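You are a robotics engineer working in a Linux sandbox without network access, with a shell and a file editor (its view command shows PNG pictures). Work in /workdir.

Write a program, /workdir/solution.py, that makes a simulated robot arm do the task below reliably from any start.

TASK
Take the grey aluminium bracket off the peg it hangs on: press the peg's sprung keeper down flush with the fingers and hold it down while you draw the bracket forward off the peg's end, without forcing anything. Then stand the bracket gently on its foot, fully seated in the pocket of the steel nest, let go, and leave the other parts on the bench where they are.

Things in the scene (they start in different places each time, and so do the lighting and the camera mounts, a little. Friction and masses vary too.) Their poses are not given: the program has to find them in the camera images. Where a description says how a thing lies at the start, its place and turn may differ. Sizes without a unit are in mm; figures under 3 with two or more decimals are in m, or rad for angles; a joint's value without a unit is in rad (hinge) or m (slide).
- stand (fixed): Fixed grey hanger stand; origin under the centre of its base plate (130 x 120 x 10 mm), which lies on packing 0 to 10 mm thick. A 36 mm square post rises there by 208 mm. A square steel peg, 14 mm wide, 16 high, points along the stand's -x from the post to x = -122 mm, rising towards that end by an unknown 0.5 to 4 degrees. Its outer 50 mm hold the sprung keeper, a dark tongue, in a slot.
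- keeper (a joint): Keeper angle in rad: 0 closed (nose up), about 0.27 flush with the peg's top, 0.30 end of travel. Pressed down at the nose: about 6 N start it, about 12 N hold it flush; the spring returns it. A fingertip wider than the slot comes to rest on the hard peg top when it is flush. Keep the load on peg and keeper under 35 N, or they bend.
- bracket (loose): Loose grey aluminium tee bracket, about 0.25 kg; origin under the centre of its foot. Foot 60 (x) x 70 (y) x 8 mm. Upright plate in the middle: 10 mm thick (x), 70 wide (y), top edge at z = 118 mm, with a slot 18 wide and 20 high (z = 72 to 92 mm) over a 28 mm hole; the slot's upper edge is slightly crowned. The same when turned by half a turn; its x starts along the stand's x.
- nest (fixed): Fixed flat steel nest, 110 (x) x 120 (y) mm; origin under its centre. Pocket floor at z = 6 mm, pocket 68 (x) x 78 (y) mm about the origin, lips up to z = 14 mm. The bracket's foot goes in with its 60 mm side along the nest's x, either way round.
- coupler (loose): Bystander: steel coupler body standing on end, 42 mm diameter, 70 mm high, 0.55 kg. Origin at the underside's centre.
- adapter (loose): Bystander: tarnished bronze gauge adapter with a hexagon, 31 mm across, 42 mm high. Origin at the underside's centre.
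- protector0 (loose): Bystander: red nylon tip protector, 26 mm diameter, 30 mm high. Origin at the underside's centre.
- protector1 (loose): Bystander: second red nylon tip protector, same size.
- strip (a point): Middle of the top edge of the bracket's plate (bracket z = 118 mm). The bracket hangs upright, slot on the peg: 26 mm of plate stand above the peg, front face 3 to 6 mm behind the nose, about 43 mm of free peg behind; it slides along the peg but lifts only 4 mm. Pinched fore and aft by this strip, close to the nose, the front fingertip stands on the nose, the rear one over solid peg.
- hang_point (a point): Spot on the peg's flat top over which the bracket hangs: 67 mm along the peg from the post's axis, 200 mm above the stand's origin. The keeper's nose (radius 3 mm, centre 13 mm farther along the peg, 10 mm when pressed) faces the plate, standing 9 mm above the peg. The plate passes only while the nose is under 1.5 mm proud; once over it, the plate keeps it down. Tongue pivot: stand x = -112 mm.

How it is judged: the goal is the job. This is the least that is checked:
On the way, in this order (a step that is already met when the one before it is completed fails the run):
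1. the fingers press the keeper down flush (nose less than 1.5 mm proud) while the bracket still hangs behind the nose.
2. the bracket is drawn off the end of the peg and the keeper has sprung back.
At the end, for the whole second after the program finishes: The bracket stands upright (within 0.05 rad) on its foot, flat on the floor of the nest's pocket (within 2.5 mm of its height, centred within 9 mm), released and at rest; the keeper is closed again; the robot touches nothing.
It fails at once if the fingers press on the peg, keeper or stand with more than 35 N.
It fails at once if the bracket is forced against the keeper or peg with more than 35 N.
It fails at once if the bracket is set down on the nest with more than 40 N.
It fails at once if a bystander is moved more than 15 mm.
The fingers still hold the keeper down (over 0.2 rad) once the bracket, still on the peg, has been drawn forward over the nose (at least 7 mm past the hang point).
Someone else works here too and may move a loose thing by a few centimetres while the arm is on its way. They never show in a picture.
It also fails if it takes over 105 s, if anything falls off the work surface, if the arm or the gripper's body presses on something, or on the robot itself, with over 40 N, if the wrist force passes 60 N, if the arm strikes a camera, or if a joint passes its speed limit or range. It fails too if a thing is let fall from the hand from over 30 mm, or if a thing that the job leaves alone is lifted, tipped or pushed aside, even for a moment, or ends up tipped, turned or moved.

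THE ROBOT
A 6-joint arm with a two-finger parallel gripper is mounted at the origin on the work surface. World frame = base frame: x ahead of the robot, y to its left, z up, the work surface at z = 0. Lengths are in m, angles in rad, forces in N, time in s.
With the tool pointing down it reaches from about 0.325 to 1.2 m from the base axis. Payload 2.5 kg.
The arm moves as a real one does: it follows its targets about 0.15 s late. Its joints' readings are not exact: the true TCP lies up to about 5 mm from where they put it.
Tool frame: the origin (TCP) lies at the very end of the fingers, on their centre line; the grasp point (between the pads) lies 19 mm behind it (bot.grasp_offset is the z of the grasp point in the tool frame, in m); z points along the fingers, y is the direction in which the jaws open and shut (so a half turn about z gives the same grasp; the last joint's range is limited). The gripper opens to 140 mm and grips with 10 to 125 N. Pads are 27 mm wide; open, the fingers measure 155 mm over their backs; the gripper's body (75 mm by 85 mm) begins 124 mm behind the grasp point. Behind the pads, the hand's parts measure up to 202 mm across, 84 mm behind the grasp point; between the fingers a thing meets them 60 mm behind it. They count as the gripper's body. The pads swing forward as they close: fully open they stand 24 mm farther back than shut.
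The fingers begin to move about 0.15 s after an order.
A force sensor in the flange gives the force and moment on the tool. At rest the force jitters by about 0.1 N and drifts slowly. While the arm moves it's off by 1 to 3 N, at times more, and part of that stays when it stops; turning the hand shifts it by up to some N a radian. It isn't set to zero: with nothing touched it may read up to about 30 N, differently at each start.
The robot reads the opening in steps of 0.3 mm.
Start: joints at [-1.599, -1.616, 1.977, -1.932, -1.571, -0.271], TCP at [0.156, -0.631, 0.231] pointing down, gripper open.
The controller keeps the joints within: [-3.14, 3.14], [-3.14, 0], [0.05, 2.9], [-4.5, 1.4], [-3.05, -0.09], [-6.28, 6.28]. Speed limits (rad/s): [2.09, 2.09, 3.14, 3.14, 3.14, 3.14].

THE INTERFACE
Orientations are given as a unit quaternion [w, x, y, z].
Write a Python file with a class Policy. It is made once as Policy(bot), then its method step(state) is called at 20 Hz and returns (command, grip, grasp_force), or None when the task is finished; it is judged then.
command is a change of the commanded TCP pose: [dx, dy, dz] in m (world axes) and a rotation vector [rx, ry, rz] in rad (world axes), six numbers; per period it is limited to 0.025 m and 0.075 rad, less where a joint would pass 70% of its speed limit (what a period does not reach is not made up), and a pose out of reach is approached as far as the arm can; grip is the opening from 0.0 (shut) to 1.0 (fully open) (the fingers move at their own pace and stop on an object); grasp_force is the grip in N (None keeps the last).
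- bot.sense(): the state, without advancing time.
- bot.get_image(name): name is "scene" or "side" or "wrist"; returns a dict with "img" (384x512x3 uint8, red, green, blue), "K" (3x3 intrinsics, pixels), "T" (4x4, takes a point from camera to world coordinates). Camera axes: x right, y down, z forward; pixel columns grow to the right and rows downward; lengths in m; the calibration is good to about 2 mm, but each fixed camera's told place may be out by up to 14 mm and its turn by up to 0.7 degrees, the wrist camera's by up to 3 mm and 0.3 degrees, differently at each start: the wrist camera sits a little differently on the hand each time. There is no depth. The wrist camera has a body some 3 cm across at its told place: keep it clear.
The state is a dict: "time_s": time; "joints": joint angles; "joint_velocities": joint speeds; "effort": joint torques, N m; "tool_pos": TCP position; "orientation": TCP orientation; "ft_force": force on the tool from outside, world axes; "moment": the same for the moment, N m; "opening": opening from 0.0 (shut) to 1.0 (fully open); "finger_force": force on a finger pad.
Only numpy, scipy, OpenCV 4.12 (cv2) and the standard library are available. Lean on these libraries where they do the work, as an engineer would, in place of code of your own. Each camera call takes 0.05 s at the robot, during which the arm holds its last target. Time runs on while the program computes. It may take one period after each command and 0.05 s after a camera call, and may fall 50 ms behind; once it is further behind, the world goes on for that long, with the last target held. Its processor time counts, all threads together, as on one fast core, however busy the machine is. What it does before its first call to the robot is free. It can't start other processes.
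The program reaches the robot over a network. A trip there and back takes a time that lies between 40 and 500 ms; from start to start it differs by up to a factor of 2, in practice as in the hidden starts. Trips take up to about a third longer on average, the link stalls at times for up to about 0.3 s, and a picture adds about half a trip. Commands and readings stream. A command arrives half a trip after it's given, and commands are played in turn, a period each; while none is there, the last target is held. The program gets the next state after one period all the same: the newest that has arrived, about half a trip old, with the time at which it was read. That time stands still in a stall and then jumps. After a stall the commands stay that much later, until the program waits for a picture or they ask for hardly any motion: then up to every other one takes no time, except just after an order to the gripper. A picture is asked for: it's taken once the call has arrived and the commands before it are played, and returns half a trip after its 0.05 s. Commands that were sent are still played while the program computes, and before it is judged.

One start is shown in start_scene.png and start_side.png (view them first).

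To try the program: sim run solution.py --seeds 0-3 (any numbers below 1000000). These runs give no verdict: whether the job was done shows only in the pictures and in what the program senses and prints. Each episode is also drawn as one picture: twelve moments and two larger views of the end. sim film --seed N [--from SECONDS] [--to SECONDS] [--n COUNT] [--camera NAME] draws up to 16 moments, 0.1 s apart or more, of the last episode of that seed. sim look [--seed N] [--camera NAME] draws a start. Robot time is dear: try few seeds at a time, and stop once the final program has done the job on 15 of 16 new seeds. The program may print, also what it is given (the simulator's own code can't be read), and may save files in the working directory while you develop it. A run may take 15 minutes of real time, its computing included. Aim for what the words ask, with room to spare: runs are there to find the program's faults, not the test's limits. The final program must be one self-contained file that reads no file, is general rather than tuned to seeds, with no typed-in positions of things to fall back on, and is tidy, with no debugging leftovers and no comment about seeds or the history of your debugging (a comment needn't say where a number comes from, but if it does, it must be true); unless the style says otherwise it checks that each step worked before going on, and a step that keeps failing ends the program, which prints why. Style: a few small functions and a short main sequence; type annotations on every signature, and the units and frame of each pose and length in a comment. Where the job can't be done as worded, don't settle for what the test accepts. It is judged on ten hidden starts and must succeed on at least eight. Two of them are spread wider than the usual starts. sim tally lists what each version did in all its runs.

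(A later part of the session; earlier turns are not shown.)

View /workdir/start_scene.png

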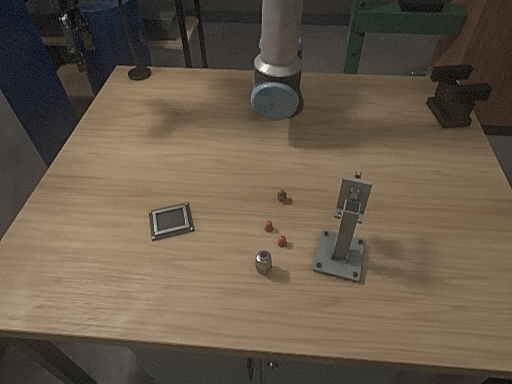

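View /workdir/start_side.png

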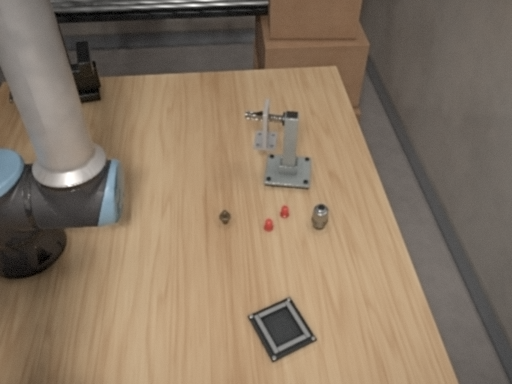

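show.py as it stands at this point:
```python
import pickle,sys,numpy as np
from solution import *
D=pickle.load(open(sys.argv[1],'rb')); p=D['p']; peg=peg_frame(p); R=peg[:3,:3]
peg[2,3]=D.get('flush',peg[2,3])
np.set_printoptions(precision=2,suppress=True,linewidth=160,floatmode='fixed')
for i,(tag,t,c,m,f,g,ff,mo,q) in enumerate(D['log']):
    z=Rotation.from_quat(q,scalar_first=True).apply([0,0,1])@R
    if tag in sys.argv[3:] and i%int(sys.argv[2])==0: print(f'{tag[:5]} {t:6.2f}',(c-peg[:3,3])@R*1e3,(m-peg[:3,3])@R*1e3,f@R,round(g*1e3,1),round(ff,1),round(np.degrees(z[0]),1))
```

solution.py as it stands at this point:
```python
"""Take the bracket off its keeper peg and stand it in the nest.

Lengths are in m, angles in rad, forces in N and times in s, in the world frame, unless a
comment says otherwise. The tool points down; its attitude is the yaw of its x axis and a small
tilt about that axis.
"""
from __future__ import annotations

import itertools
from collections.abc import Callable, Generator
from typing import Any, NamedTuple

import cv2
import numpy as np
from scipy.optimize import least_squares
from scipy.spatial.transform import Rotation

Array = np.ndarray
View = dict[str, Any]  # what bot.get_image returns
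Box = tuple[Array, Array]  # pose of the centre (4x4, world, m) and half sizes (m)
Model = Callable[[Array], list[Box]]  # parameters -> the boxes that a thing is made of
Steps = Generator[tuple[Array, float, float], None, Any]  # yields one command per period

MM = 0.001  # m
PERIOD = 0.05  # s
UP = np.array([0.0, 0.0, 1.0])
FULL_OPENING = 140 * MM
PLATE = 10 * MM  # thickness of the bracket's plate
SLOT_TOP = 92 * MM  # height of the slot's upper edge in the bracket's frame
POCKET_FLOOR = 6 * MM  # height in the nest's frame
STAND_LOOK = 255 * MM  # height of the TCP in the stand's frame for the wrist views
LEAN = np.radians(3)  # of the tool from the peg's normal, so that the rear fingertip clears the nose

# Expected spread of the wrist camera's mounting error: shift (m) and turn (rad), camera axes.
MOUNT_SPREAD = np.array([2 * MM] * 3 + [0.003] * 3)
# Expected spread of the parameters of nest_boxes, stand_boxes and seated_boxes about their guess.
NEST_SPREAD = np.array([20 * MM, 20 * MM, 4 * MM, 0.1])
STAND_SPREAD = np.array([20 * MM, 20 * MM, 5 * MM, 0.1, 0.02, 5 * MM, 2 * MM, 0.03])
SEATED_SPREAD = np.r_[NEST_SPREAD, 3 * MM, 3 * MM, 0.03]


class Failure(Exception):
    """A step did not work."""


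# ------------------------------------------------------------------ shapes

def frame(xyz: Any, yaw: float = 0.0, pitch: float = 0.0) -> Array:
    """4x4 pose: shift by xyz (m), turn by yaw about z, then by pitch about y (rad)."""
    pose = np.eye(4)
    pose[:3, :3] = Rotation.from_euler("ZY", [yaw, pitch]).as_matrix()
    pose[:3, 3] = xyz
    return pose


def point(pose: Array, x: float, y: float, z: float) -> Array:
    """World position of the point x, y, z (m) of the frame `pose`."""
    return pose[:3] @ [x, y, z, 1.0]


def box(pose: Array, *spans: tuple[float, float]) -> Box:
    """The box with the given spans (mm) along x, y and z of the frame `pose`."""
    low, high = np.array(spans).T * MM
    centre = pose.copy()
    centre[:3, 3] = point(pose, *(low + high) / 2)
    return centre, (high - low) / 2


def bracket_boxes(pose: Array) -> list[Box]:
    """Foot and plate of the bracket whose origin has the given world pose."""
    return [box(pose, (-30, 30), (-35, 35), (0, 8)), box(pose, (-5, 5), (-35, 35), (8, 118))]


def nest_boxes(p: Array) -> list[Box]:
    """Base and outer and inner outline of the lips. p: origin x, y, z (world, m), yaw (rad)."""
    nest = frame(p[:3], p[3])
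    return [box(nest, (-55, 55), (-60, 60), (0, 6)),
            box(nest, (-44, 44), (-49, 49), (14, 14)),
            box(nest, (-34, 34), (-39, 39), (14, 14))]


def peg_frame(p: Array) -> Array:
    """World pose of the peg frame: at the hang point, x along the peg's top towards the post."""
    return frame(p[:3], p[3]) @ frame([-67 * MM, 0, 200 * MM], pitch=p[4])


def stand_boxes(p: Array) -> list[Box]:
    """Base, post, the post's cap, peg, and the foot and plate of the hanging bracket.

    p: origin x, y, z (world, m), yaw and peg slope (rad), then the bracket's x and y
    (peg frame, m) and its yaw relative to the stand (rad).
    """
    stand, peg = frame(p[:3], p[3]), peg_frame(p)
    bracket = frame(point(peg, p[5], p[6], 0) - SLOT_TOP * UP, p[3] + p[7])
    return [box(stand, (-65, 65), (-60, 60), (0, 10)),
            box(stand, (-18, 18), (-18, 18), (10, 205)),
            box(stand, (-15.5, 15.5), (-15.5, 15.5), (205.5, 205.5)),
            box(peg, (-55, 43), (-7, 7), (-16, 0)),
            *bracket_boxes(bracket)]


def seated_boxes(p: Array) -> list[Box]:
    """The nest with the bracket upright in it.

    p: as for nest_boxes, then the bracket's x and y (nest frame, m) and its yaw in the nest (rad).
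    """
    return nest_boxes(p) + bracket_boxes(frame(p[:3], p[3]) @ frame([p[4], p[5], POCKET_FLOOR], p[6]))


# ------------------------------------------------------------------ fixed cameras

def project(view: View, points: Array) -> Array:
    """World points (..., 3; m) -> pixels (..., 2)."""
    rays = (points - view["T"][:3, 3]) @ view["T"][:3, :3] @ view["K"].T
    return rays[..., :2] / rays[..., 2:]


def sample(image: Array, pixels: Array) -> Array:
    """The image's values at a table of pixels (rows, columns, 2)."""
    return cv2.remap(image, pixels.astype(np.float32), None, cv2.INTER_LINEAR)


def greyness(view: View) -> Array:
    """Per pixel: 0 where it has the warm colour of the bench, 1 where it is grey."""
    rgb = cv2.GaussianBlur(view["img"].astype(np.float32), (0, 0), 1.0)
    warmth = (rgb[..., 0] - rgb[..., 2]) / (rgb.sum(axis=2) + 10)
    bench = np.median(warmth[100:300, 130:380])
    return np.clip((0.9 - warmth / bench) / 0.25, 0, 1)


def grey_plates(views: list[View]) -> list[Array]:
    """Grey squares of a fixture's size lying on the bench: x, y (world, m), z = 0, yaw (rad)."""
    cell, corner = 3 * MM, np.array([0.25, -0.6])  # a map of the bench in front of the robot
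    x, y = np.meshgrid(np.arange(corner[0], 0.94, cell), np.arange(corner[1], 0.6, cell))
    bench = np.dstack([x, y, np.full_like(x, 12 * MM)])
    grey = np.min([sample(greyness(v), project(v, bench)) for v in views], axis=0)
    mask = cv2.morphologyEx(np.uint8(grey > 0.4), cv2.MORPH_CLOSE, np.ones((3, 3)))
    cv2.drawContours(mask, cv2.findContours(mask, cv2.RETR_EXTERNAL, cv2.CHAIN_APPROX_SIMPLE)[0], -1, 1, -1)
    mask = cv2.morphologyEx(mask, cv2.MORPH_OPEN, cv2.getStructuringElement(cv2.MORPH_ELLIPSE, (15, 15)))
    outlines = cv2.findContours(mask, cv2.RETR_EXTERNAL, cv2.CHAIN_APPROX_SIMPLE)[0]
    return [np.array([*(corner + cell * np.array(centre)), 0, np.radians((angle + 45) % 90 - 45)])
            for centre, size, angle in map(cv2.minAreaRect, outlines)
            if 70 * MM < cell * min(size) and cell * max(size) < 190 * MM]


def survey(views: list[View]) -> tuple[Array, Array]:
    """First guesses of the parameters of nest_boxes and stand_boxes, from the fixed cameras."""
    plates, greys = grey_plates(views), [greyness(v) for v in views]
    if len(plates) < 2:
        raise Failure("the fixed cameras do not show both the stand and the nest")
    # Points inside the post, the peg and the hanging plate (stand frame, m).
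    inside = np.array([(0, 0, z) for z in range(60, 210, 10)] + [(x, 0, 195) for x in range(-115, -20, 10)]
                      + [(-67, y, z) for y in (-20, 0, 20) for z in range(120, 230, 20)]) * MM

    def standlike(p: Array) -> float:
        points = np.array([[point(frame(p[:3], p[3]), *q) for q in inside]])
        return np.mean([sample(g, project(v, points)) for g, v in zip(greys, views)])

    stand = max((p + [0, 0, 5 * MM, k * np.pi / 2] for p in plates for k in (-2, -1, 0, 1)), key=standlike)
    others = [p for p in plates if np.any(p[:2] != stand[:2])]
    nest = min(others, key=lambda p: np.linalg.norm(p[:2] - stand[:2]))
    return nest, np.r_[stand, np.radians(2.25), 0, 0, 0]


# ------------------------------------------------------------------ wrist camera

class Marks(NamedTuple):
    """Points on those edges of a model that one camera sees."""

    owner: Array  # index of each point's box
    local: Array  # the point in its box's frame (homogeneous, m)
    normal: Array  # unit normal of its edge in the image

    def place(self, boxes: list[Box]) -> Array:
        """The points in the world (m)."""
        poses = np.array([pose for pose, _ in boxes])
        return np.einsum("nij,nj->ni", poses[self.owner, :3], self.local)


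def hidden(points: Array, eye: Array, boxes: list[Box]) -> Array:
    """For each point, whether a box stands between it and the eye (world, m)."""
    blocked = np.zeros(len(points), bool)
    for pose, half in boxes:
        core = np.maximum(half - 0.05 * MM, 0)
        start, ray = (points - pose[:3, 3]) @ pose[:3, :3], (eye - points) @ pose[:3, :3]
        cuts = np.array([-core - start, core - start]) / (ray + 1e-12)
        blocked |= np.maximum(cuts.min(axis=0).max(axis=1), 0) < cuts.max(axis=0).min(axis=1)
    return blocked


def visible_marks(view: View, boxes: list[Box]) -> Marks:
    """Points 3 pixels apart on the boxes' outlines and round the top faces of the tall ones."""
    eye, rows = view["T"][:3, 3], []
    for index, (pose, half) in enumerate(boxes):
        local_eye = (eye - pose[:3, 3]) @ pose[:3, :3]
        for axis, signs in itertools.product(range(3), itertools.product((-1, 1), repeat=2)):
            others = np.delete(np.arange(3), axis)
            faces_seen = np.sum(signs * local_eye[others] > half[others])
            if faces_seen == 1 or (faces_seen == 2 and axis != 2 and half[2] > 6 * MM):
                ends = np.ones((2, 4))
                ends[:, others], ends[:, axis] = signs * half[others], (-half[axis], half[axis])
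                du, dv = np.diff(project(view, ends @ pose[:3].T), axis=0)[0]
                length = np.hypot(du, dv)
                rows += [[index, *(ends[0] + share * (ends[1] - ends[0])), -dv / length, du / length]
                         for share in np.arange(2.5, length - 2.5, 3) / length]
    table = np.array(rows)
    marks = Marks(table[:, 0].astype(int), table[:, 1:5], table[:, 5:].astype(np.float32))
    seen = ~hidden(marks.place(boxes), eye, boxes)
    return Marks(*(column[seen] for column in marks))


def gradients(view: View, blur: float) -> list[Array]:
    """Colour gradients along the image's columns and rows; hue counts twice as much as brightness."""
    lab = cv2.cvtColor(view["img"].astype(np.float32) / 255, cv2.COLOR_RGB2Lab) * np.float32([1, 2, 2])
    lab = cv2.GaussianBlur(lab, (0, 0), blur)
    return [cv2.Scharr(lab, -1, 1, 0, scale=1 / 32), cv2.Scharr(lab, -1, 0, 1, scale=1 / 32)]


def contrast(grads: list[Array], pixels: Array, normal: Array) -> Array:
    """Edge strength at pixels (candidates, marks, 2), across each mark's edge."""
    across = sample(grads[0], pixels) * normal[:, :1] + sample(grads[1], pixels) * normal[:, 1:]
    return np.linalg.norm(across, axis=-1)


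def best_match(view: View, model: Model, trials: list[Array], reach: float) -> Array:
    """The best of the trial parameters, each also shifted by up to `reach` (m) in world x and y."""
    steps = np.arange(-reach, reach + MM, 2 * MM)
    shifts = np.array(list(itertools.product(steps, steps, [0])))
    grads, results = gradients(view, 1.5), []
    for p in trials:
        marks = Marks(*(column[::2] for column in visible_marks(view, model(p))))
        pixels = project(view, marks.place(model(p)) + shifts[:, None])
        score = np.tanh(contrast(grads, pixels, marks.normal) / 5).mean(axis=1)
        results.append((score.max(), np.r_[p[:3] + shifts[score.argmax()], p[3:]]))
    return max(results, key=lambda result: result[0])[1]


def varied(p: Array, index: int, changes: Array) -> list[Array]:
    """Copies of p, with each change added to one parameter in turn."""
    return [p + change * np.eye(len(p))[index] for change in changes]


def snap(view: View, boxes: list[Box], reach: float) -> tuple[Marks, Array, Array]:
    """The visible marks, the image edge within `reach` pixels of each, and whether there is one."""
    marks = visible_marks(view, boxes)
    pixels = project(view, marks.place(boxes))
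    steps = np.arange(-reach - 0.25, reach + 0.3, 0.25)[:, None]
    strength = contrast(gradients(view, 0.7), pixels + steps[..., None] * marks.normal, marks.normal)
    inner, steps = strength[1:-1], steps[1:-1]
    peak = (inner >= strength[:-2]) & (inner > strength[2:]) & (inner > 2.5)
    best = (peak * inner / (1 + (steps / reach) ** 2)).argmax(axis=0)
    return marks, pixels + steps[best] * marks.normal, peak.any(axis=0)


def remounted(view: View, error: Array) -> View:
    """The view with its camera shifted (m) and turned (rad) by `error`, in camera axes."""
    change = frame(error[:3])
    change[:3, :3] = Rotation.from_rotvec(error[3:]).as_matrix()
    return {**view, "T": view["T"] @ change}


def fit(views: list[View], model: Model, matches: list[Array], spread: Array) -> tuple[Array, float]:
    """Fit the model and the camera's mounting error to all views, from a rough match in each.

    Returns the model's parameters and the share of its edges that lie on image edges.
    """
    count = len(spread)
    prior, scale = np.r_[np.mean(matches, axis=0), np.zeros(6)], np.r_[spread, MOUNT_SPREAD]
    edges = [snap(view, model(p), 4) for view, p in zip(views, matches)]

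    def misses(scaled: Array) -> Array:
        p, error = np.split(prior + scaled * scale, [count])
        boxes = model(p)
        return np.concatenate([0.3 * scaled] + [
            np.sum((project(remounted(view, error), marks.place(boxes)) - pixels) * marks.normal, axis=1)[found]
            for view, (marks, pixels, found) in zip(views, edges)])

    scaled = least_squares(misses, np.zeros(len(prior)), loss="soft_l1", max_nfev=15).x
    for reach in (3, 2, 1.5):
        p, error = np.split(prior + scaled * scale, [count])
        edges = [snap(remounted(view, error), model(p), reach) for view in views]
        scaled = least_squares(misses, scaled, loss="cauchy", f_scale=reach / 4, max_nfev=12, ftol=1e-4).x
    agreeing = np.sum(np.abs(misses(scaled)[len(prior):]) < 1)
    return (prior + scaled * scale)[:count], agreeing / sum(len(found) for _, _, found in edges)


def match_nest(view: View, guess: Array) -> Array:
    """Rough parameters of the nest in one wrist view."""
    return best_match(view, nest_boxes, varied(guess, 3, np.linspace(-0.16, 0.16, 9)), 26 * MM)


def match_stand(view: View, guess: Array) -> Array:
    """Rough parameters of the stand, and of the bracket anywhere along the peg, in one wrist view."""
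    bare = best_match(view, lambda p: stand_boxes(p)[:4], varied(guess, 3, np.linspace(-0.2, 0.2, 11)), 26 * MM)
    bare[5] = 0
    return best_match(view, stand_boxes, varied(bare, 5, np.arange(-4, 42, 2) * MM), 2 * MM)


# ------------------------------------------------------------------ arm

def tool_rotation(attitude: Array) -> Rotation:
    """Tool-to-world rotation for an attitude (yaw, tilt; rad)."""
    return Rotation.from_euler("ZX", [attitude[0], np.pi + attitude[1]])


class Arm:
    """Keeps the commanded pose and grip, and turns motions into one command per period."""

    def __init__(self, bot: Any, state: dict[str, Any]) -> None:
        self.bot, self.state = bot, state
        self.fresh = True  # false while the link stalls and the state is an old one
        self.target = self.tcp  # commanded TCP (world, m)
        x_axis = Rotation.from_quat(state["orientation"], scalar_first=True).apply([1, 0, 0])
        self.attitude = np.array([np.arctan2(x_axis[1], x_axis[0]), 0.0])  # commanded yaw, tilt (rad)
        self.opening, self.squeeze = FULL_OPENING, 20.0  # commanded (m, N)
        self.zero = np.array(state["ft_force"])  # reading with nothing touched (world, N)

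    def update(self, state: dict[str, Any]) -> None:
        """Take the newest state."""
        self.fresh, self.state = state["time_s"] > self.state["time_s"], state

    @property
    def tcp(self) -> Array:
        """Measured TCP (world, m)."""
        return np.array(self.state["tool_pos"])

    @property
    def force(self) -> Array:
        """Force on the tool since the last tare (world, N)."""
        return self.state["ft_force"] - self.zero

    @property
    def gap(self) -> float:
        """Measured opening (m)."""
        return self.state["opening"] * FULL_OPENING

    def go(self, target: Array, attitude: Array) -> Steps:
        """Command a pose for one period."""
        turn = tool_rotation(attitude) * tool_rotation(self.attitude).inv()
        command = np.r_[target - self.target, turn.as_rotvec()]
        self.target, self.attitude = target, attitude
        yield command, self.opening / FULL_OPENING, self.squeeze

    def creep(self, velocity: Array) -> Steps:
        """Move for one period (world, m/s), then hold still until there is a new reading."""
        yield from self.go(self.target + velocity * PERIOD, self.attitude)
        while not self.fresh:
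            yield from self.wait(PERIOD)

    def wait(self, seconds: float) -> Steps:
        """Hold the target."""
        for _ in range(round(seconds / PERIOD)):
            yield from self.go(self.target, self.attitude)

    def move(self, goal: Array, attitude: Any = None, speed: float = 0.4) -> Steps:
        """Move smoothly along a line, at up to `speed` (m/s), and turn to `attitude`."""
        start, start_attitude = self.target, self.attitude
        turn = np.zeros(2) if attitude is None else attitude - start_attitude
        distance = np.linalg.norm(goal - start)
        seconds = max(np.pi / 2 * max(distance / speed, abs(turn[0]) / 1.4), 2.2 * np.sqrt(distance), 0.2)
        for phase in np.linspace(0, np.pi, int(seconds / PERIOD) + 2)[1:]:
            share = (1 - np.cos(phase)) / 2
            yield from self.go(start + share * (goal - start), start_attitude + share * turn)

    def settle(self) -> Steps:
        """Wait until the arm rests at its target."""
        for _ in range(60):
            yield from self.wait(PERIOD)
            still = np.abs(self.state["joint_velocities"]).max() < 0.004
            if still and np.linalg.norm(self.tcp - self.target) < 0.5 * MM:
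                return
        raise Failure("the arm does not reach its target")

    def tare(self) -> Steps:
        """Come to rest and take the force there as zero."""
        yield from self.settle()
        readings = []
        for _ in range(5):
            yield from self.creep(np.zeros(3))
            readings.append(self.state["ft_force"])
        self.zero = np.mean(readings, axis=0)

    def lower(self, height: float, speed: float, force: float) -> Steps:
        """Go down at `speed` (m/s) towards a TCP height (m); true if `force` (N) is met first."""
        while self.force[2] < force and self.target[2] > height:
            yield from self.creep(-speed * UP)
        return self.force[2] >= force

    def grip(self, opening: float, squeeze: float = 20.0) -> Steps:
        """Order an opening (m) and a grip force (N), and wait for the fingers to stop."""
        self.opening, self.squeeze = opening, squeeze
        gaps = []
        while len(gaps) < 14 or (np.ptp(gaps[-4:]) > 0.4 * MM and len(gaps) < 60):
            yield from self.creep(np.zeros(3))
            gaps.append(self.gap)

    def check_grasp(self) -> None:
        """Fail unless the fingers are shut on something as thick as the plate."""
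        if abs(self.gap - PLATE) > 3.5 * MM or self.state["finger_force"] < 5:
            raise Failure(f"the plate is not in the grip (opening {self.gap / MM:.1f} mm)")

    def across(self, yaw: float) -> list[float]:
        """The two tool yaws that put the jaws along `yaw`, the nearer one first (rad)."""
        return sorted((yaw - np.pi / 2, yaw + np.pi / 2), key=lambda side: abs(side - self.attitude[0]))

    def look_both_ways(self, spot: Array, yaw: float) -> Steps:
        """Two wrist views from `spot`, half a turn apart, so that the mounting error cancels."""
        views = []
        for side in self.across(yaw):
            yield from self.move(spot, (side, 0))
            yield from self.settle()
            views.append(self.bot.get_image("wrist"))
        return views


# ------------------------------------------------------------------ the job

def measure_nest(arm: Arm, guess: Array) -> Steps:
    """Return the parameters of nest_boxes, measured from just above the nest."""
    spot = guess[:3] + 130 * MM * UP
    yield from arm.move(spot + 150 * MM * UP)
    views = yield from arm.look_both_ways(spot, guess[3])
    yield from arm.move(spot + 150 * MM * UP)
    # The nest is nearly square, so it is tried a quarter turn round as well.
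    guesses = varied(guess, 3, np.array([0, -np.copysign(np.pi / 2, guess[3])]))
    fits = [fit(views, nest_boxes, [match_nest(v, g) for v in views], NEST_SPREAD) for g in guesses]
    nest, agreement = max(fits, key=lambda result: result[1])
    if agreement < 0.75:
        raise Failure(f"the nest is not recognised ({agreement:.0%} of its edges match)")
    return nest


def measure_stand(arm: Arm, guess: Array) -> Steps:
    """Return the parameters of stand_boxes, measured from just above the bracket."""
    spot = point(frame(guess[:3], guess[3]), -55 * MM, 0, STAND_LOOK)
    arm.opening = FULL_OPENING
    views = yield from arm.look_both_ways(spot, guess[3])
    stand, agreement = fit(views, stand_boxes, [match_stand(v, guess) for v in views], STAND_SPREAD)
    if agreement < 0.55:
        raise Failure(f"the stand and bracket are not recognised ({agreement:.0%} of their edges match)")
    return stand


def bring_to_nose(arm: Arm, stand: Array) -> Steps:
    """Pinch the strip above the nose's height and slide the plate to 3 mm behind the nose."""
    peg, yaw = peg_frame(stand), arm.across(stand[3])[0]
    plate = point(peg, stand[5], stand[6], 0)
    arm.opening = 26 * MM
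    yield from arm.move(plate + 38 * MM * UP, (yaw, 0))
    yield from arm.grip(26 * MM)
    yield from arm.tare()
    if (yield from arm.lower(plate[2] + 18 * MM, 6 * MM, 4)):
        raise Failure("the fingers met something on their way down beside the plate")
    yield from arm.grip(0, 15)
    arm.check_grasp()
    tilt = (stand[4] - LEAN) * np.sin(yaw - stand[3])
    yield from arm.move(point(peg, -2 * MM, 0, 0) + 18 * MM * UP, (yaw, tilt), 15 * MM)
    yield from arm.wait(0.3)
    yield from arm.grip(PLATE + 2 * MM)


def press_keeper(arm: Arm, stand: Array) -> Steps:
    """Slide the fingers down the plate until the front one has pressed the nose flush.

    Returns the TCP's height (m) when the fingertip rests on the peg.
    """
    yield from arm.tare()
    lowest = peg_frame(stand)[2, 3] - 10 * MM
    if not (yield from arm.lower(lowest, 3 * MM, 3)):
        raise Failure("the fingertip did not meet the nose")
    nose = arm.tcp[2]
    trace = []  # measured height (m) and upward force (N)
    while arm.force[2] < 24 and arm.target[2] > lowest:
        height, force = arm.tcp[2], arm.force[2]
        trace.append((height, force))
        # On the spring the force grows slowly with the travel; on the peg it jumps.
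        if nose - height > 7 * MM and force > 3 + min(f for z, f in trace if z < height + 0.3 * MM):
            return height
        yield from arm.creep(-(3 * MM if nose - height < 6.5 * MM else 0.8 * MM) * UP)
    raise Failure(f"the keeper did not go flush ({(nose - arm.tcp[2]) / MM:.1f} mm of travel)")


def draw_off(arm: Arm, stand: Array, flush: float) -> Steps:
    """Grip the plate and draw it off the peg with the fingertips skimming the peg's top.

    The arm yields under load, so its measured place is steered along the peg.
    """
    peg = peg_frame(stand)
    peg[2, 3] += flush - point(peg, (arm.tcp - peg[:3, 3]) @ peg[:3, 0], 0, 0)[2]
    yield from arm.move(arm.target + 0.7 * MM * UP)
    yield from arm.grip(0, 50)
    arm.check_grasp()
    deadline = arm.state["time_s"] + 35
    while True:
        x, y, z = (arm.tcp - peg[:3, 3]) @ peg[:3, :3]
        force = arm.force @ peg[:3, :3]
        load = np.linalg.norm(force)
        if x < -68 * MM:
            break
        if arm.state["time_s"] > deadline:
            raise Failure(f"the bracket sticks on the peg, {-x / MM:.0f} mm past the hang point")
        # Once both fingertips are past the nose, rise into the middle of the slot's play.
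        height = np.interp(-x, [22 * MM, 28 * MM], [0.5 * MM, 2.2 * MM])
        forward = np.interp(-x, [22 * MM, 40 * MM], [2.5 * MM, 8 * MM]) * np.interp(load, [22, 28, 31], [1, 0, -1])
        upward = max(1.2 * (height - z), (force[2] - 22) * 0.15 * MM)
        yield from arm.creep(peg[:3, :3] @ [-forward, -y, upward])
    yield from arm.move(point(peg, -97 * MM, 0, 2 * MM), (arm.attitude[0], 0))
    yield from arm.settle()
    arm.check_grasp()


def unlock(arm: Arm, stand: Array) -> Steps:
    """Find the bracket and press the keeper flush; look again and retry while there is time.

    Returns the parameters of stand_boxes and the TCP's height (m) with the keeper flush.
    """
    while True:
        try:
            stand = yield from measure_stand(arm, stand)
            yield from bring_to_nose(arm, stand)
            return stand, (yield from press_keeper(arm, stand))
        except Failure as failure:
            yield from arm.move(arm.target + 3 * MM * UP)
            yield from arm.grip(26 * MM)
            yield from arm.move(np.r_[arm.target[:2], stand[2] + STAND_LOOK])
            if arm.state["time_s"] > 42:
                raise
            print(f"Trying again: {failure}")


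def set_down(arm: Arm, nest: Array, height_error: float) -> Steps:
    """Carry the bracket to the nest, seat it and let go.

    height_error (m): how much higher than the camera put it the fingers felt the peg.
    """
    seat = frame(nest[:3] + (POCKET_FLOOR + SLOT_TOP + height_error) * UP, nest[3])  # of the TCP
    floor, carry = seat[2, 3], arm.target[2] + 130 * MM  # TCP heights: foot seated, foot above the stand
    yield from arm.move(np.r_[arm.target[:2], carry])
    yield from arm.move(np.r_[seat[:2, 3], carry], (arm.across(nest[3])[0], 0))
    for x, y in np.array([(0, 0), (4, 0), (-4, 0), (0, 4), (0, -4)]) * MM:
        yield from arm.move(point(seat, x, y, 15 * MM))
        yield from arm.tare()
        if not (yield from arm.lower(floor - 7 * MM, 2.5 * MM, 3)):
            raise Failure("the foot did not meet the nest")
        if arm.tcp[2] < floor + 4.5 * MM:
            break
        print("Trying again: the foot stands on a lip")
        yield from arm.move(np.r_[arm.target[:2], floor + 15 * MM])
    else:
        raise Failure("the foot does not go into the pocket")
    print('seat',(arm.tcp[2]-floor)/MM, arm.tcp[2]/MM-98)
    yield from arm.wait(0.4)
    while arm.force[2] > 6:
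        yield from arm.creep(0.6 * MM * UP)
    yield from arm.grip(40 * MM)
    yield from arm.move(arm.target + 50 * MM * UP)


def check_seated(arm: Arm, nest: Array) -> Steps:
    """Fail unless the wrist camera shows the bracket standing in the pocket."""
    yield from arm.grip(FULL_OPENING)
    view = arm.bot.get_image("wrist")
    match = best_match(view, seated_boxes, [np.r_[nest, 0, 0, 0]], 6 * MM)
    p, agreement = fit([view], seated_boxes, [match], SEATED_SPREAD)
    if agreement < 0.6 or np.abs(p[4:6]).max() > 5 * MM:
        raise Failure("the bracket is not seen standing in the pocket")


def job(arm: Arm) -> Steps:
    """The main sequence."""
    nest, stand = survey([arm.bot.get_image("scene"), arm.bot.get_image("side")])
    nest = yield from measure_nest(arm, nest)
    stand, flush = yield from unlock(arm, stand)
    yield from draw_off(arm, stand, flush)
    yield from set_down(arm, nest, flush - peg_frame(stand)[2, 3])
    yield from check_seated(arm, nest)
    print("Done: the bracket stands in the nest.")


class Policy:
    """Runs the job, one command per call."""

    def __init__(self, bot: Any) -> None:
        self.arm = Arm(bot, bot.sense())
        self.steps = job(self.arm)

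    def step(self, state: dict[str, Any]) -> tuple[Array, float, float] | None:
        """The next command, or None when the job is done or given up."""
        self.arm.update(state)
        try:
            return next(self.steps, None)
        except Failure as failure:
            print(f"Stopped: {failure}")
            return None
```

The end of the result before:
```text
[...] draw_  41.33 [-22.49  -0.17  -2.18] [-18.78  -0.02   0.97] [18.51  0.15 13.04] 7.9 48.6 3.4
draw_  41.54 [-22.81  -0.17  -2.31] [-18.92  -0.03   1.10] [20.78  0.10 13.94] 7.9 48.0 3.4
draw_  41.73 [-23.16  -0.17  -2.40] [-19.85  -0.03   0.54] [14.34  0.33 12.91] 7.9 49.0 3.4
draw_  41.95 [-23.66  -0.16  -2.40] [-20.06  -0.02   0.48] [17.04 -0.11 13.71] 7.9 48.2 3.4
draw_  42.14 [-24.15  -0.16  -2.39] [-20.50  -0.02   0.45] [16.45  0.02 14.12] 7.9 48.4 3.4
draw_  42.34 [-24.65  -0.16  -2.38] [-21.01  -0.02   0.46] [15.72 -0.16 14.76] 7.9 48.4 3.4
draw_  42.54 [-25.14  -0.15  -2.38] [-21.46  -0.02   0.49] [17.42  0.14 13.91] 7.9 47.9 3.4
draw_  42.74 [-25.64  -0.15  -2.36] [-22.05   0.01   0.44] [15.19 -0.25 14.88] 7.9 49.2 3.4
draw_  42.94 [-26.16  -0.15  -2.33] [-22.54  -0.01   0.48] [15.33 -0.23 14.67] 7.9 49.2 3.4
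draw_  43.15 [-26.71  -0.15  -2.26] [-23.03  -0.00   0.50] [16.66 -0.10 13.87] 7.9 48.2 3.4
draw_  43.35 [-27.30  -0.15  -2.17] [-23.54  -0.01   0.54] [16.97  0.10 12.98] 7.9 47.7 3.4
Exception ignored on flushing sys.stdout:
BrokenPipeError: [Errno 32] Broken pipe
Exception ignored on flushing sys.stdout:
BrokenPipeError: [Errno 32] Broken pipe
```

```bash
cd /workdir; python3 - <<'E'
s=open('solution.py').read()
s=s.replace('''    deadline = arm.state["time_s"] + 35
    while True:
''','''    deadline, swayed = arm.state["time_s"] + 35, 0.0
    for phase in itertools.count(0, 2 * np.pi * PERIOD / 0.8):
''')
s=s.replace('''        yield from arm.creep(peg[:3, :3] @ [-forward, -y, upward])
''','''        # Swaying sideways within the slot's play keeps the rubber tips from sticking on the nose.
        sway = np.interp(-x, [24 * MM, 30 * MM], [1.7 * MM, 0]) * np.sin(phase)
        yield from arm.creep(peg[:3, :3] @ [-forward, (sway - swayed) / PERIOD - y, upward])
        swayed = sway
''')
open('solution.py','w').write(s)
E
cat solution.py wrap.py > dev.py; sim run dev.py --seeds 3,5 ; python3 show.py data/r_596.pkl 2 draw_off | head -130
```

```text
seed 3: ran (69.57 s, 1.05 s of it while the program computed)
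  peaks (forces smoothed over 0.04 s; joint_speed as a share of its limit): {'wrist_N': 30.93, 'joint_speed': 0.44}
  printed:
    id 596
      fit nest_boxes [ 682.6    80.59    1.   -275.66] 0.97
      fit nest_boxes [ 676.69   77.39    0.54 1292.51] 0.74
    measure_nest 0.0-11.0s  
      fit stand_boxes [ 640.45 -225.91    8.18   43.95   19.77   -1.59    0.01    4.88] 0.79
    measure_stand 11.0-17.9s  
    bring_to_nose 17.9-25.3s peak 1.8 
    press_keeper 25.3-33.9s peak 23.1 flush-vision 3.0
    draw_off 33.9-54.0s peak 30.7 
    seat 0.06683817668547143 4.067307246115902
    set_down 54.0-67.0s peak 10.4 
      fit seated_boxes [ 680.27   80.46    2.63 -274.67   -0.82    0.48    2.4 ] 0.9
    Done: the bracket stands in the nest.
seed 5: ran (68.93 s, 1.17 s of it while the program computed)
  peaks (forces smoothed over 0.04 s; joint_speed as a share of its limit): {'wrist_N': 27.14, 'joint_speed': 0.44}
  printed:
    id 2224
      fit nest_boxes [ 713.36   99.46   -0.06 -366.32] 0.98
      fit nest_boxes [ 708.64  101.27    3.22 1206.72] 0.76
    measure_nest 0.0-11.7s  
      fit stand_boxes [ 679.69 -225.73    4.4  -136.41   63.46   -0.83    0.08   -0.04] 0.77
    measure_stand 11.7-18.7s  
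    bring_to_nose 18.7-26.2s peak 2.0 
    press_keeper 26.2-34.3s peak 20.0 flush-vision 3.99
    draw_off 34.3-53.1s peak 27.0 
    seat -0.028993337187963042 3.8977996171559255
    set_down 53.1-66.2s peak 11.7 
      fit seated_boxes [ 710.71   98.62   -0.72 -367.06   -0.29    0.25   -5.27] 0.87
    Done: the bracket stands in the nest.
seed 3 drawn, picture: /workdir/pics/film_24_3.png
seed 5 drawn, picture: /workdir/pics/film_24_5.png
2 run
draw_  33.90 [-1.95  0.00 -2.29] [ 0.03 -0.50  0.01] [11.15  7.04 19.52] 12.1 10.0 3.3
draw_  34.00 [-1.96  0.00 -1.90] [ 0.05 -0.50 -0.03] [10.66  7.36 20.66] 12.1 10.5 3.3
draw_  34.12 [-1.96  0.00 -1.83] [ 0.05 -0.51 -0.06] [10.23  7.70 21.49] 12.1 10.9 3.3
draw_  34.21 [-1.96  0.00 -1.83] [ 0.04 -0.48 -0.01] [11.31  7.24 19.49] 12.1 10.1 3.3
draw_  34.28 [-1.96  0.00 -1.83] [ 0.00 -0.49  0.11] [12.06  6.35 16.95] 12.1 8.8 3.3
draw_  34.39 [-1.96  0.00 -1.83] [-0.03 -0.45  0.21] [12.76  5.59 15.44] 12.1 7.9 3.3
draw_  34.48 [-1.96  0.00 -1.83] [-0.16 -0.49  0.30] [ 7.92  6.68 19.23] 7.9 63.9 3.3
draw_  34.60 [-1.96  0.00 -1.83] [-0.22 -0.51  0.31] [ 9.29  6.42 18.31] 7.9 63.5 3.2
draw_  34.72 [-1.96  0.00 -1.83] [-0.19 -0.50  0.33] [ 9.26  6.42 18.24] 7.9 63.5 3.3
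draw_  34.81 [-2.09  0.03 -1.82] [-0.19 -0.51  0.32] [ 9.32  6.47 18.25] 7.9 63.5 3.2
draw_  34.92 [-2.34  1.28 -1.80] [-0.20 -0.51  0.32] [ 9.40  6.36 18.36] 7.9 63.5 3.2
draw_  35.01 [-2.59  1.83 -1.78] [-0.18 -0.50  0.34] [ 9.21  6.41 18.12] 7.9 63.5 3.3
draw_  35.12 [-2.84  1.37 -1.76] [-0.22 -0.39  0.33] [10.71  4.77 16.95] 7.9 63.4 3.3
draw_  35.19 [-3.09  0.18 -1.74] [-0.29 -0.06  0.40] [12.20  1.68 14.82] 7.9 64.5 3.3
draw_  35.31 [-3.34 -1.05 -1.74] [-0.44  0.36  0.57] [13.82 -3.12 13.21] 7.9 66.1 3.3
draw_  35.39 [-3.59 -1.57 -1.76] [-0.60  0.22  0.66] [15.10 -2.64 13.62] 7.9 66.9 3.3
draw_  35.50 [-3.84 -1.07 -1.79] [-0.69 -0.15  0.71] [16.70  2.04 14.10] 7.9 68.6 3.3
draw_  35.60 [-3.98  0.18 -1.80] [-0.82 -0.69  0.57] [19.47  8.77 14.77] 7.9 70.8 3.3
draw_  35.68 [-3.91  1.49 -1.80] [-0.89 -1.01  0.46] [21.34 12.66 15.47] 7.9 72.4 3.3
draw_  35.79 [-4.13  2.11 -1.78] [-1.60 -1.44  0.34] [13.67  7.34 17.09] 7.9 64.8 3.3
draw_  35.91 [-4.38  1.73 -1.77] [-1.82 -1.04  0.45] [15.05  1.29 13.88] 7.9 65.9 3.3
draw_  36.01 [-4.63  0.59 -1.79] [-1.87 -0.52  0.63] [13.90 -6.04 13.18] 7.9 65.1 3.3
draw_  36.11 [-4.88 -0.59 -1.82] [-2.07 -0.07  0.76] [12.50 -9.57 12.55] 7.9 63.9 3.3
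draw_  36.21 [-5.13 -1.09 -1.85] [-2.32 -0.08  0.80] [12.53 -8.86 12.97] 7.9 64.4 3.3
draw_  36.32 [-5.38 -0.56 -1.89] [-2.41 -0.47  0.80] [14.79 -3.40 13.42] 7.9 65.9 3.3
draw_  36.38 [-5.63  0.72 -1.91] [-2.50 -0.81  0.71] [16.47  1.38 14.02] 7.9 67.1 3.3
draw_  36.51 [-5.88  2.04 -1.90] [-2.93 -1.26  0.35] [13.90  6.07 15.88] 7.9 65.5 3.3
draw_  36.61 [-6.13  2.67 -1.88] [-3.17 -1.24  0.36] [14.58  4.24 15.50] 7.9 65.8 3.3
draw_  36.70 [-6.38  2.26 -1.87] [-3.28 -0.82  0.46] [16.03 -0.87 13.83] 7.9 67.5 3.3
draw_  36.80 [-6.62  1.11 -1.90] [-3.45 -0.33  0.77] [15.47 -8.27 13.65] 7.9 67.6 3.3
draw_  36.91 [-6.87 -0.12 -1.94] [-4.06  0.45  0.69] [10.49 -9.02 12.50] 7.9 63.3 3.3
draw_  36.98 [-7.12 -0.68 -1.95] [-4.35  0.62  0.58] [11.21 -8.60 12.51] 7.9 63.5 3.3
draw_  37.08 [-7.37 -0.22 -1.96] [-4.50  0.32  0.59] [13.04 -4.73 13.37] 7.9 64.8 3.3
draw_  37.21 [-7.62  1.00 -1.95] [-4.66 -0.31  0.39] [15.86  3.77 14.61] 7.9 66.8 3.3
draw_  37.30 [-7.80  2.27 -1.93] [-4.81 -0.67  0.31] [14.82  7.78 17.57] 7.9 65.9 3.3
draw_  37.42 [-7.95  2.84 -1.91] [-5.08 -0.71  0.34] [15.89  5.80 16.52] 7.9 67.0 3.3
draw_  37.50 [-8.14  2.38 -1.90] [-5.16 -0.32  0.42] [18.34  1.53 14.50] 7.9 68.2 3.3
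draw_  37.60 [-8.39  1.17 -1.91] [-5.39  0.23  0.67] [15.81 -5.20 13.99] 7.9 66.6 3.3
draw_  37.71 [-8.64 -0.09 -1.94] [-5.80  0.76  0.66] [11.95 -8.15 12.70] 7.9 64.4 3.3
draw_  37.81 [-8.89 -0.67 -1.96] [-6.01  0.70  0.72] [13.62 -7.85 13.22] 7.9 65.4 3.3
draw_  37.90 [-9.14 -0.22 -1.99] [-6.12  0.34  0.67] [15.11 -2.88 13.60] 7.9 66.3 3.3
draw_  37.98 [-9.39  0.98 -2.00] [-6.30 -0.08  0.50] [14.76  2.66 13.74] 7.9 65.9 3.3
draw_  38.12 [-9.59  2.24 -1.97] [-6.79 -0.66  0.23] [11.12  8.77 18.64] 7.9 65.0 3.3
draw_  38.20 [-9.78  2.81 -1.93] [-6.99 -0.71  0.25] [11.96  6.57 18.23] 7.9 64.8 3.3
draw_  38.31 [-10.03   2.36  -1.91] [-7.37 -0.36  0.28] [10.30 -0.17 15.89] 7.9 62.9 3.3
draw_  38.42 [-10.28   1.14  -1.89] [-7.80  0.27  0.33] [ 7.85 -6.69 13.89] 7.9 60.7 3.2
draw_  38.48 [-10.53  -0.12  -1.87] [-8.05  0.64  0.34] [ 6.15 -8.46 13.97] 7.9 59.1 3.2
draw_  38.58 [-10.78  -0.70  -1.84] [-8.37  0.87  0.31] [ 6.82 -7.53 13.86] 7.9 57.1 3.2
draw_  38.70 [-11.03  -0.27  -1.82] [-8.54  0.52  0.30] [ 8.68 -1.49 15.41] 7.9 57.9 3.2
draw_  38.81 [-11.28   0.93  -1.79] [-8.68 -0.07  0.23] [ 9.23  6.58 18.44] 7.9 58.2 3.2
draw_  38.90 [-11.49   2.17  -1.76] [-8.85 -0.54  0.22] [ 8.89  9.22 19.52] 7.9 56.5 3.2
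draw_  38.99 [-11.74   2.76  -1.73] [-9.18 -1.06  0.26] [ 8.70  1.86 16.13] 7.9 52.6 3.2
draw_  39.08 [-11.99   2.35  -1.71] [-9.38 -0.83  0.33] [ 9.19 -2.54 14.28] 7.9 50.9 3.2
draw_  39.21 [-12.24   1.15  -1.68] [-10.00   0.23   0.29] [ 3.16 -0.43 16.63] 7.9 51.7 3.2
draw_  39.30 [-12.49  -0.15  -1.65] [-10.32   1.13   0.25] [ 3.34 -2.35 16.53] 7.9 52.5 3.2
draw_  39.42 [-12.74  -0.79  -1.63] [-10.59   1.41   0.26] [ 3.84  1.57 17.17] 7.9 53.1 3.2
draw_  39.51 [-12.99  -0.40  -1.60] [-10.77   0.93   0.25] [ 4.13  5.35 18.85] 7.9 53.4 3.2
draw_  39.61 [-13.24   0.77  -1.56] [-11.01   0.15   0.22] [ 3.27  6.79 20.11] 7.9 53.5 3.2
draw_  39.71 [-13.49   2.03  -1.53] [-11.25  -0.80   0.26] [ 3.31  5.36 19.04] 7.9 53.2 3.2
draw_  39.82 [-13.74   2.63  -1.50] [-11.56  -1.13   0.27] [ 4.02  0.93 16.41] 7.9 52.7 3.2
draw_  39.91 [-13.99   2.22  -1.48] [-11.89  -0.75   0.28] [ 1.56 -2.32 15.68] 7.9 52.1 3.2
draw_  40.01 [-14.24   1.03  -1.45] [-12.32   0.20   0.28] [-0.37 -3.37 16.21] 7.9 52.3 3.2
draw_  40.11 [-14.49  -0.25  -1.43] [-12.63   1.03   0.27] [-0.07 -2.63 16.05] 7.9 52.2 3.1
draw_  40.20 [-14.74  -0.87  -1.40] [-12.85   1.16   0.30] [ 0.42 -1.74 15.76] 7.9 52.4 3.2
draw_  40.28 [-14.99  -0.48  -1.38] [-12.97   1.02   0.28] [ 1.21  3.33 17.38] 7.9 53.1 3.2
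draw_  40.40 [-15.24   0.70  -1.34] [-13.29   0.08   0.25] [-0.26  5.76 19.16] 7.9 53.7 3.2
draw_  40.50 [-15.49   1.96  -1.31] [-13.54  -0.81   0.27] [ 0.10  4.93 18.58] 7.9 53.5 3.2
draw_  40.61 [-15.74   2.57  -1.29] [-13.79  -1.13   0.31] [ 1.04  1.16 16.08] 7.9 52.8 3.2
draw_  40.71 [-15.99   2.16  -1.27] [-14.07  -0.76   0.35] [ 0.18 -2.77 14.20] 7.9 51.4 3.1
draw_  40.81 [-16.24   0.96  -1.25] [-14.46   0.17   0.33] [-1.17 -2.89 14.86] 7.9 51.5 3.1
draw_  40.91 [-16.49  -0.32  -1.23] [-14.76   1.05   0.34] [-0.90 -2.39 14.76] 7.9 51.4 3.1
draw_  41.01 [-16.74  -0.94  -1.21] [-14.97   1.23   0.34] [ 0.09 -0.55 14.69] 7.9 51.8 3.1
draw_  41.10 [-16.99  -0.55  -1.18] [-15.13   0.96   0.30] [ 0.51  4.23 16.85] 7.9 52.2 3.1
draw_  41.21 [-17.24   0.62  -1.16] [-15.43  -0.06   0.31] [-0.48  4.08 17.11] 7.9 52.5 3.1
draw_  41.31 [-17.49   1.89  -1.14] [-15.69  -0.90   0.30] [ 0.27  4.62 16.81] 7.9 52.5 3.1
draw_  41.41 [-17.74   2.50  -1.12] [-15.88  -1.13   0.34] [ 2.15  1.89 14.41] 7.9 51.8 3.1
draw_  41.51 [-17.99   2.09  -1.10] [-16.06  -0.70   0.42] [ 3.06 -2.51 12.11] 7.9 49.8 3.1
draw_  41.61 [-18.24   0.89  -1.10] [-16.33   0.09   0.49] [ 3.54 -5.51 10.91] 7.9 50.5 3.1
draw_  41.70 [-18.49  -0.36  -1.11] [-16.55   0.71   0.56] [ 3.09 -7.20 10.41] 7.9 51.2 3.2
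draw_  41.81 [-18.74  -0.94  -1.12] [-16.76   0.73   0.67] [ 4.50 -6.73 10.75] 7.9 51.1 3.2
draw_  41.90 [-18.99  -0.49  -1.14] [-16.88   0.36   0.68] [ 5.84 -3.26 11.67] 7.9 50.7 3.2
draw_  42.01 [-19.24   0.72  -1.15] [-17.03  -0.29   0.54] [ 7.68  3.14 12.13] 7.9 49.3 3.2
draw_  42.11 [-19.49   1.99  -1.15] [-17.19  -0.77   0.45] [ 8.88  6.46 12.85] 7.9 49.6 3.2
draw_  42.21 [-19.74   2.57  -1.14] [-17.35  -0.74   0.44] [10.03  5.82 12.57] 7.9 49.1 3.2
draw_  42.30 [-19.99   2.11  -1.15] [-17.44  -0.35   0.59] [11.62  2.33 12.34] 7.9 49.1 3.2
draw_  42.40 [-20.24   0.90  -1.19] [-17.56   0.21   0.89] [11.82 -2.88 12.25] 7.9 49.4 3.2
draw_  42.51 [-20.49  -0.36  -1.27] [-17.73   0.62   1.20] [12.47 -7.98 11.92] 7.9 49.5 3.3
draw_  42.58 [-20.74  -0.92  -1.37] [-17.84   0.58   1.37] [13.44 -7.52 12.42] 7.9 49.6 3.3
draw_  42.72 [-20.99  -0.44  -1.48] [-18.01   0.00   1.34] [15.13 -1.89 13.10] 7.9 48.6 3.3
draw_  42.81 [-21.22   0.81  -1.56] [-18.10  -0.55   1.18] [17.96  4.02 13.89] 7.9 47.8 3.3
draw_  42.91 [-21.34   2.09  -1.62] [-18.22  -0.91   0.99] [19.61  8.05 14.31] 7.9 47.7 3.3
draw_  43.02 [-21.42   2.68  -1.68] [-18.34  -0.85   0.96] [20.80  7.22 14.76] 7.9 47.9 3.3
draw_  43.11 [-21.49   2.23  -1.74] [-18.41  -0.39   1.06] [21.71  2.74 14.79] 7.9 47.8 3.4
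draw_  43.21 [-21.55   1.03  -1.83] [-18.50   0.11   1.33] [21.28 -3.56 15.37] 7.9 48.0 3.4
draw_  43.30 [-21.60  -0.21  -1.93] [-18.58   0.44   1.50] [20.77 -7.36 15.26] 7.9 48.1 3.4
draw_  43.41 [-21.65  -0.75  -2.03] [-18.63   0.33   1.60] [20.91 -7.50 15.39] 7.9 48.1 3.4
draw_  43.52 [-21.68  -0.25  -2.13] [-18.62  -0.11   1.43] [22.11 -1.74 15.67] 7.9 47.7 3.4
draw_  43.61 [-21.64   0.99  -2.21] [-18.63  -0.61   1.16] [23.83  4.14 16.25] 7.9 47.2 3.4
draw_  43.71 [-21.51   2.28  -2.27] [-18.66  -0.93   0.84] [24.25  7.85 16.17] 7.9 47.7 3.4
draw_  43.81 [-21.29   2.87  -2.30] [-18.64  -0.81   0.72] [24.60  7.44 16.63] 7.9 47.6 3.4
draw_  43.92 [-21.15   2.42  -2.33] [-18.62  -0.36   0.79] [24.01  2.17 16.16] 7.9 48.3 3.4
draw_  44.01 [-21.31   1.22  -2.35] [-18.97   0.13   0.68] [18.36 -5.69 14.71] 7.9 49.8 3.4
draw_  44.12 [-21.47  -0.03  -2.38] [-18.88   0.49   0.79] [ 16.37 -10.61  14.03] 7.9 50.4 3.3
draw_  44.21 [-21.66  -0.57  -2.41] [-18.85   0.42   0.73] [15.73 -9.92 13.94] 7.9 50.5 3.3
draw_  44.29 [-21.88  -0.09  -2.43] [-18.88   0.10   0.60] [16.73 -5.86 14.27] 7.9 50.3 3.3
draw_  44.41 [-22.05   1.14  -2.42] [-18.91  -0.49   0.34] [18.91  2.13 14.92] 7.9 49.6 3.3
draw_  44.51 [-22.19   2.42  -2.38] [-19.22  -0.88   0.13] [14.70  6.83 19.80] 7.9 53.0 3.3
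draw_  44.62 [-22.32   3.01  -2.34] [-19.40  -0.83   0.16] [15.45  4.36 18.20] 7.9 52.2 3.3
draw_  44.69 [-22.54   2.57  -2.30] [-19.58  -0.56   0.21] [14.87 -0.22 16.30] 7.9 50.5 3.3
draw_  44.80 [-22.79   1.37  -2.27] [-19.98   0.10   0.26] [12.16 -6.92 14.53] 7.9 50.9 3.3
draw_  44.88 [-23.04   0.13  -2.25] [-20.31   0.60   0.26] [ 9.06 -9.82 14.04] 7.9 52.1 3.3
draw_  45.01 [-23.29  -0.45  -2.22] [-20.60   0.74   0.28] [10.07 -8.80 14.03] 7.9 51.7 3.3
draw_  45.12 [-23.54   0.00  -2.19] [-20.72   0.31   0.27] [11.74 -3.03 15.10] 7.9 50.7 3.3
draw_  45.20 [-23.78   1.21  -2.15] [-20.79  -0.12   0.20] [13.22  3.56 17.58] 7.9 50.9 3.3
draw_  45.31 [-23.90   2.45  -2.11] [-20.93  -0.50   0.17] [14.90  9.26 19.18] 7.9 51.4 3.3
draw_  45.41 [-24.05   3.01  -2.08] [-21.18  -0.58   0.21] [14.98  6.39 17.52] 7.9 52.5 3.3
draw_  45.49 [-24.29   2.54  -2.05] [-21.36  -0.24   0.25] [13.90  2.11 15.43] 7.9 49.5 3.3
draw_  45.60 [-24.54   1.31  -2.02] [-21.74   0.37   0.33] [11.75 -5.20 13.13] 7.9 50.5 3.3
draw_  45.70 [-24.79   0.03  -2.00] [-22.13   0.92   0.33] [ 9.86 -8.34 12.57] 7.9 51.2 3.3
draw_  45.81 [-25.05  -0.56  -1.97] [-22.37   0.87   0.37] [11.50 -7.65 12.34] 7.9 50.6 3.3
draw_  45.90 [-25.32  -0.12  -1.94] [-22.48   0.49   0.37] [12.96 -3.14 13.05] 7.9 49.9 3.3
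draw_  45.98 [-25.58   1.07  -1.90] [-22.55   0.05   0.30] [14.75  3.28 14.74] 7.9 49.4 3.3
draw_  46.12 [-25.79   2.31  -1.84] [-22.87  -0.52   0.21] [12.57  9.24 18.09] 7.9 52.9 3.3
draw_  46.21 [-26.02   2.86  -1.77] [-23.07  -0.52   0.23] [13.00  7.05 16.77] 7.9 51.2 3.3
draw_  46.30 [-26.30   2.39  -1.71] [-23.29  -0.16   0.31] [15.54  2.51 14.09] 7.9 48.7 3.3
draw_  46.40 [-26.60   1.16  -1.65] [-23.57   0.37   0.48] [14.65 -4.51 13.23] 7.9 49.1 3.3
draw_  46.51 [-26.91  -0.10  -1.59] [-24.11   0.95   0.51] [ 9.55 -7.14 11.78] 7.9 51.3 3.2
draw_  46.60 [-27.24  -0.54  -1.49] [-24.66   1.12   0.32] [ 7.35 -4.82 12.76] 7.9 51.9 3.2
draw_  46.71 [-27.57  -0.13  -1.37] [-24.91   0.77   0.29] [ 8.36  1.31 14.45] 7.9 51.6 3.2
draw_  46.81 [-27.92   0.85  -1.23] [-25.18   0.21   0.23] [ 7.83  8.75 17.83] 7.9 54.3 3.2
Exception ignored on flushing sys.stdout:
BrokenPipeError: [Errno 32] Broken pipe
```

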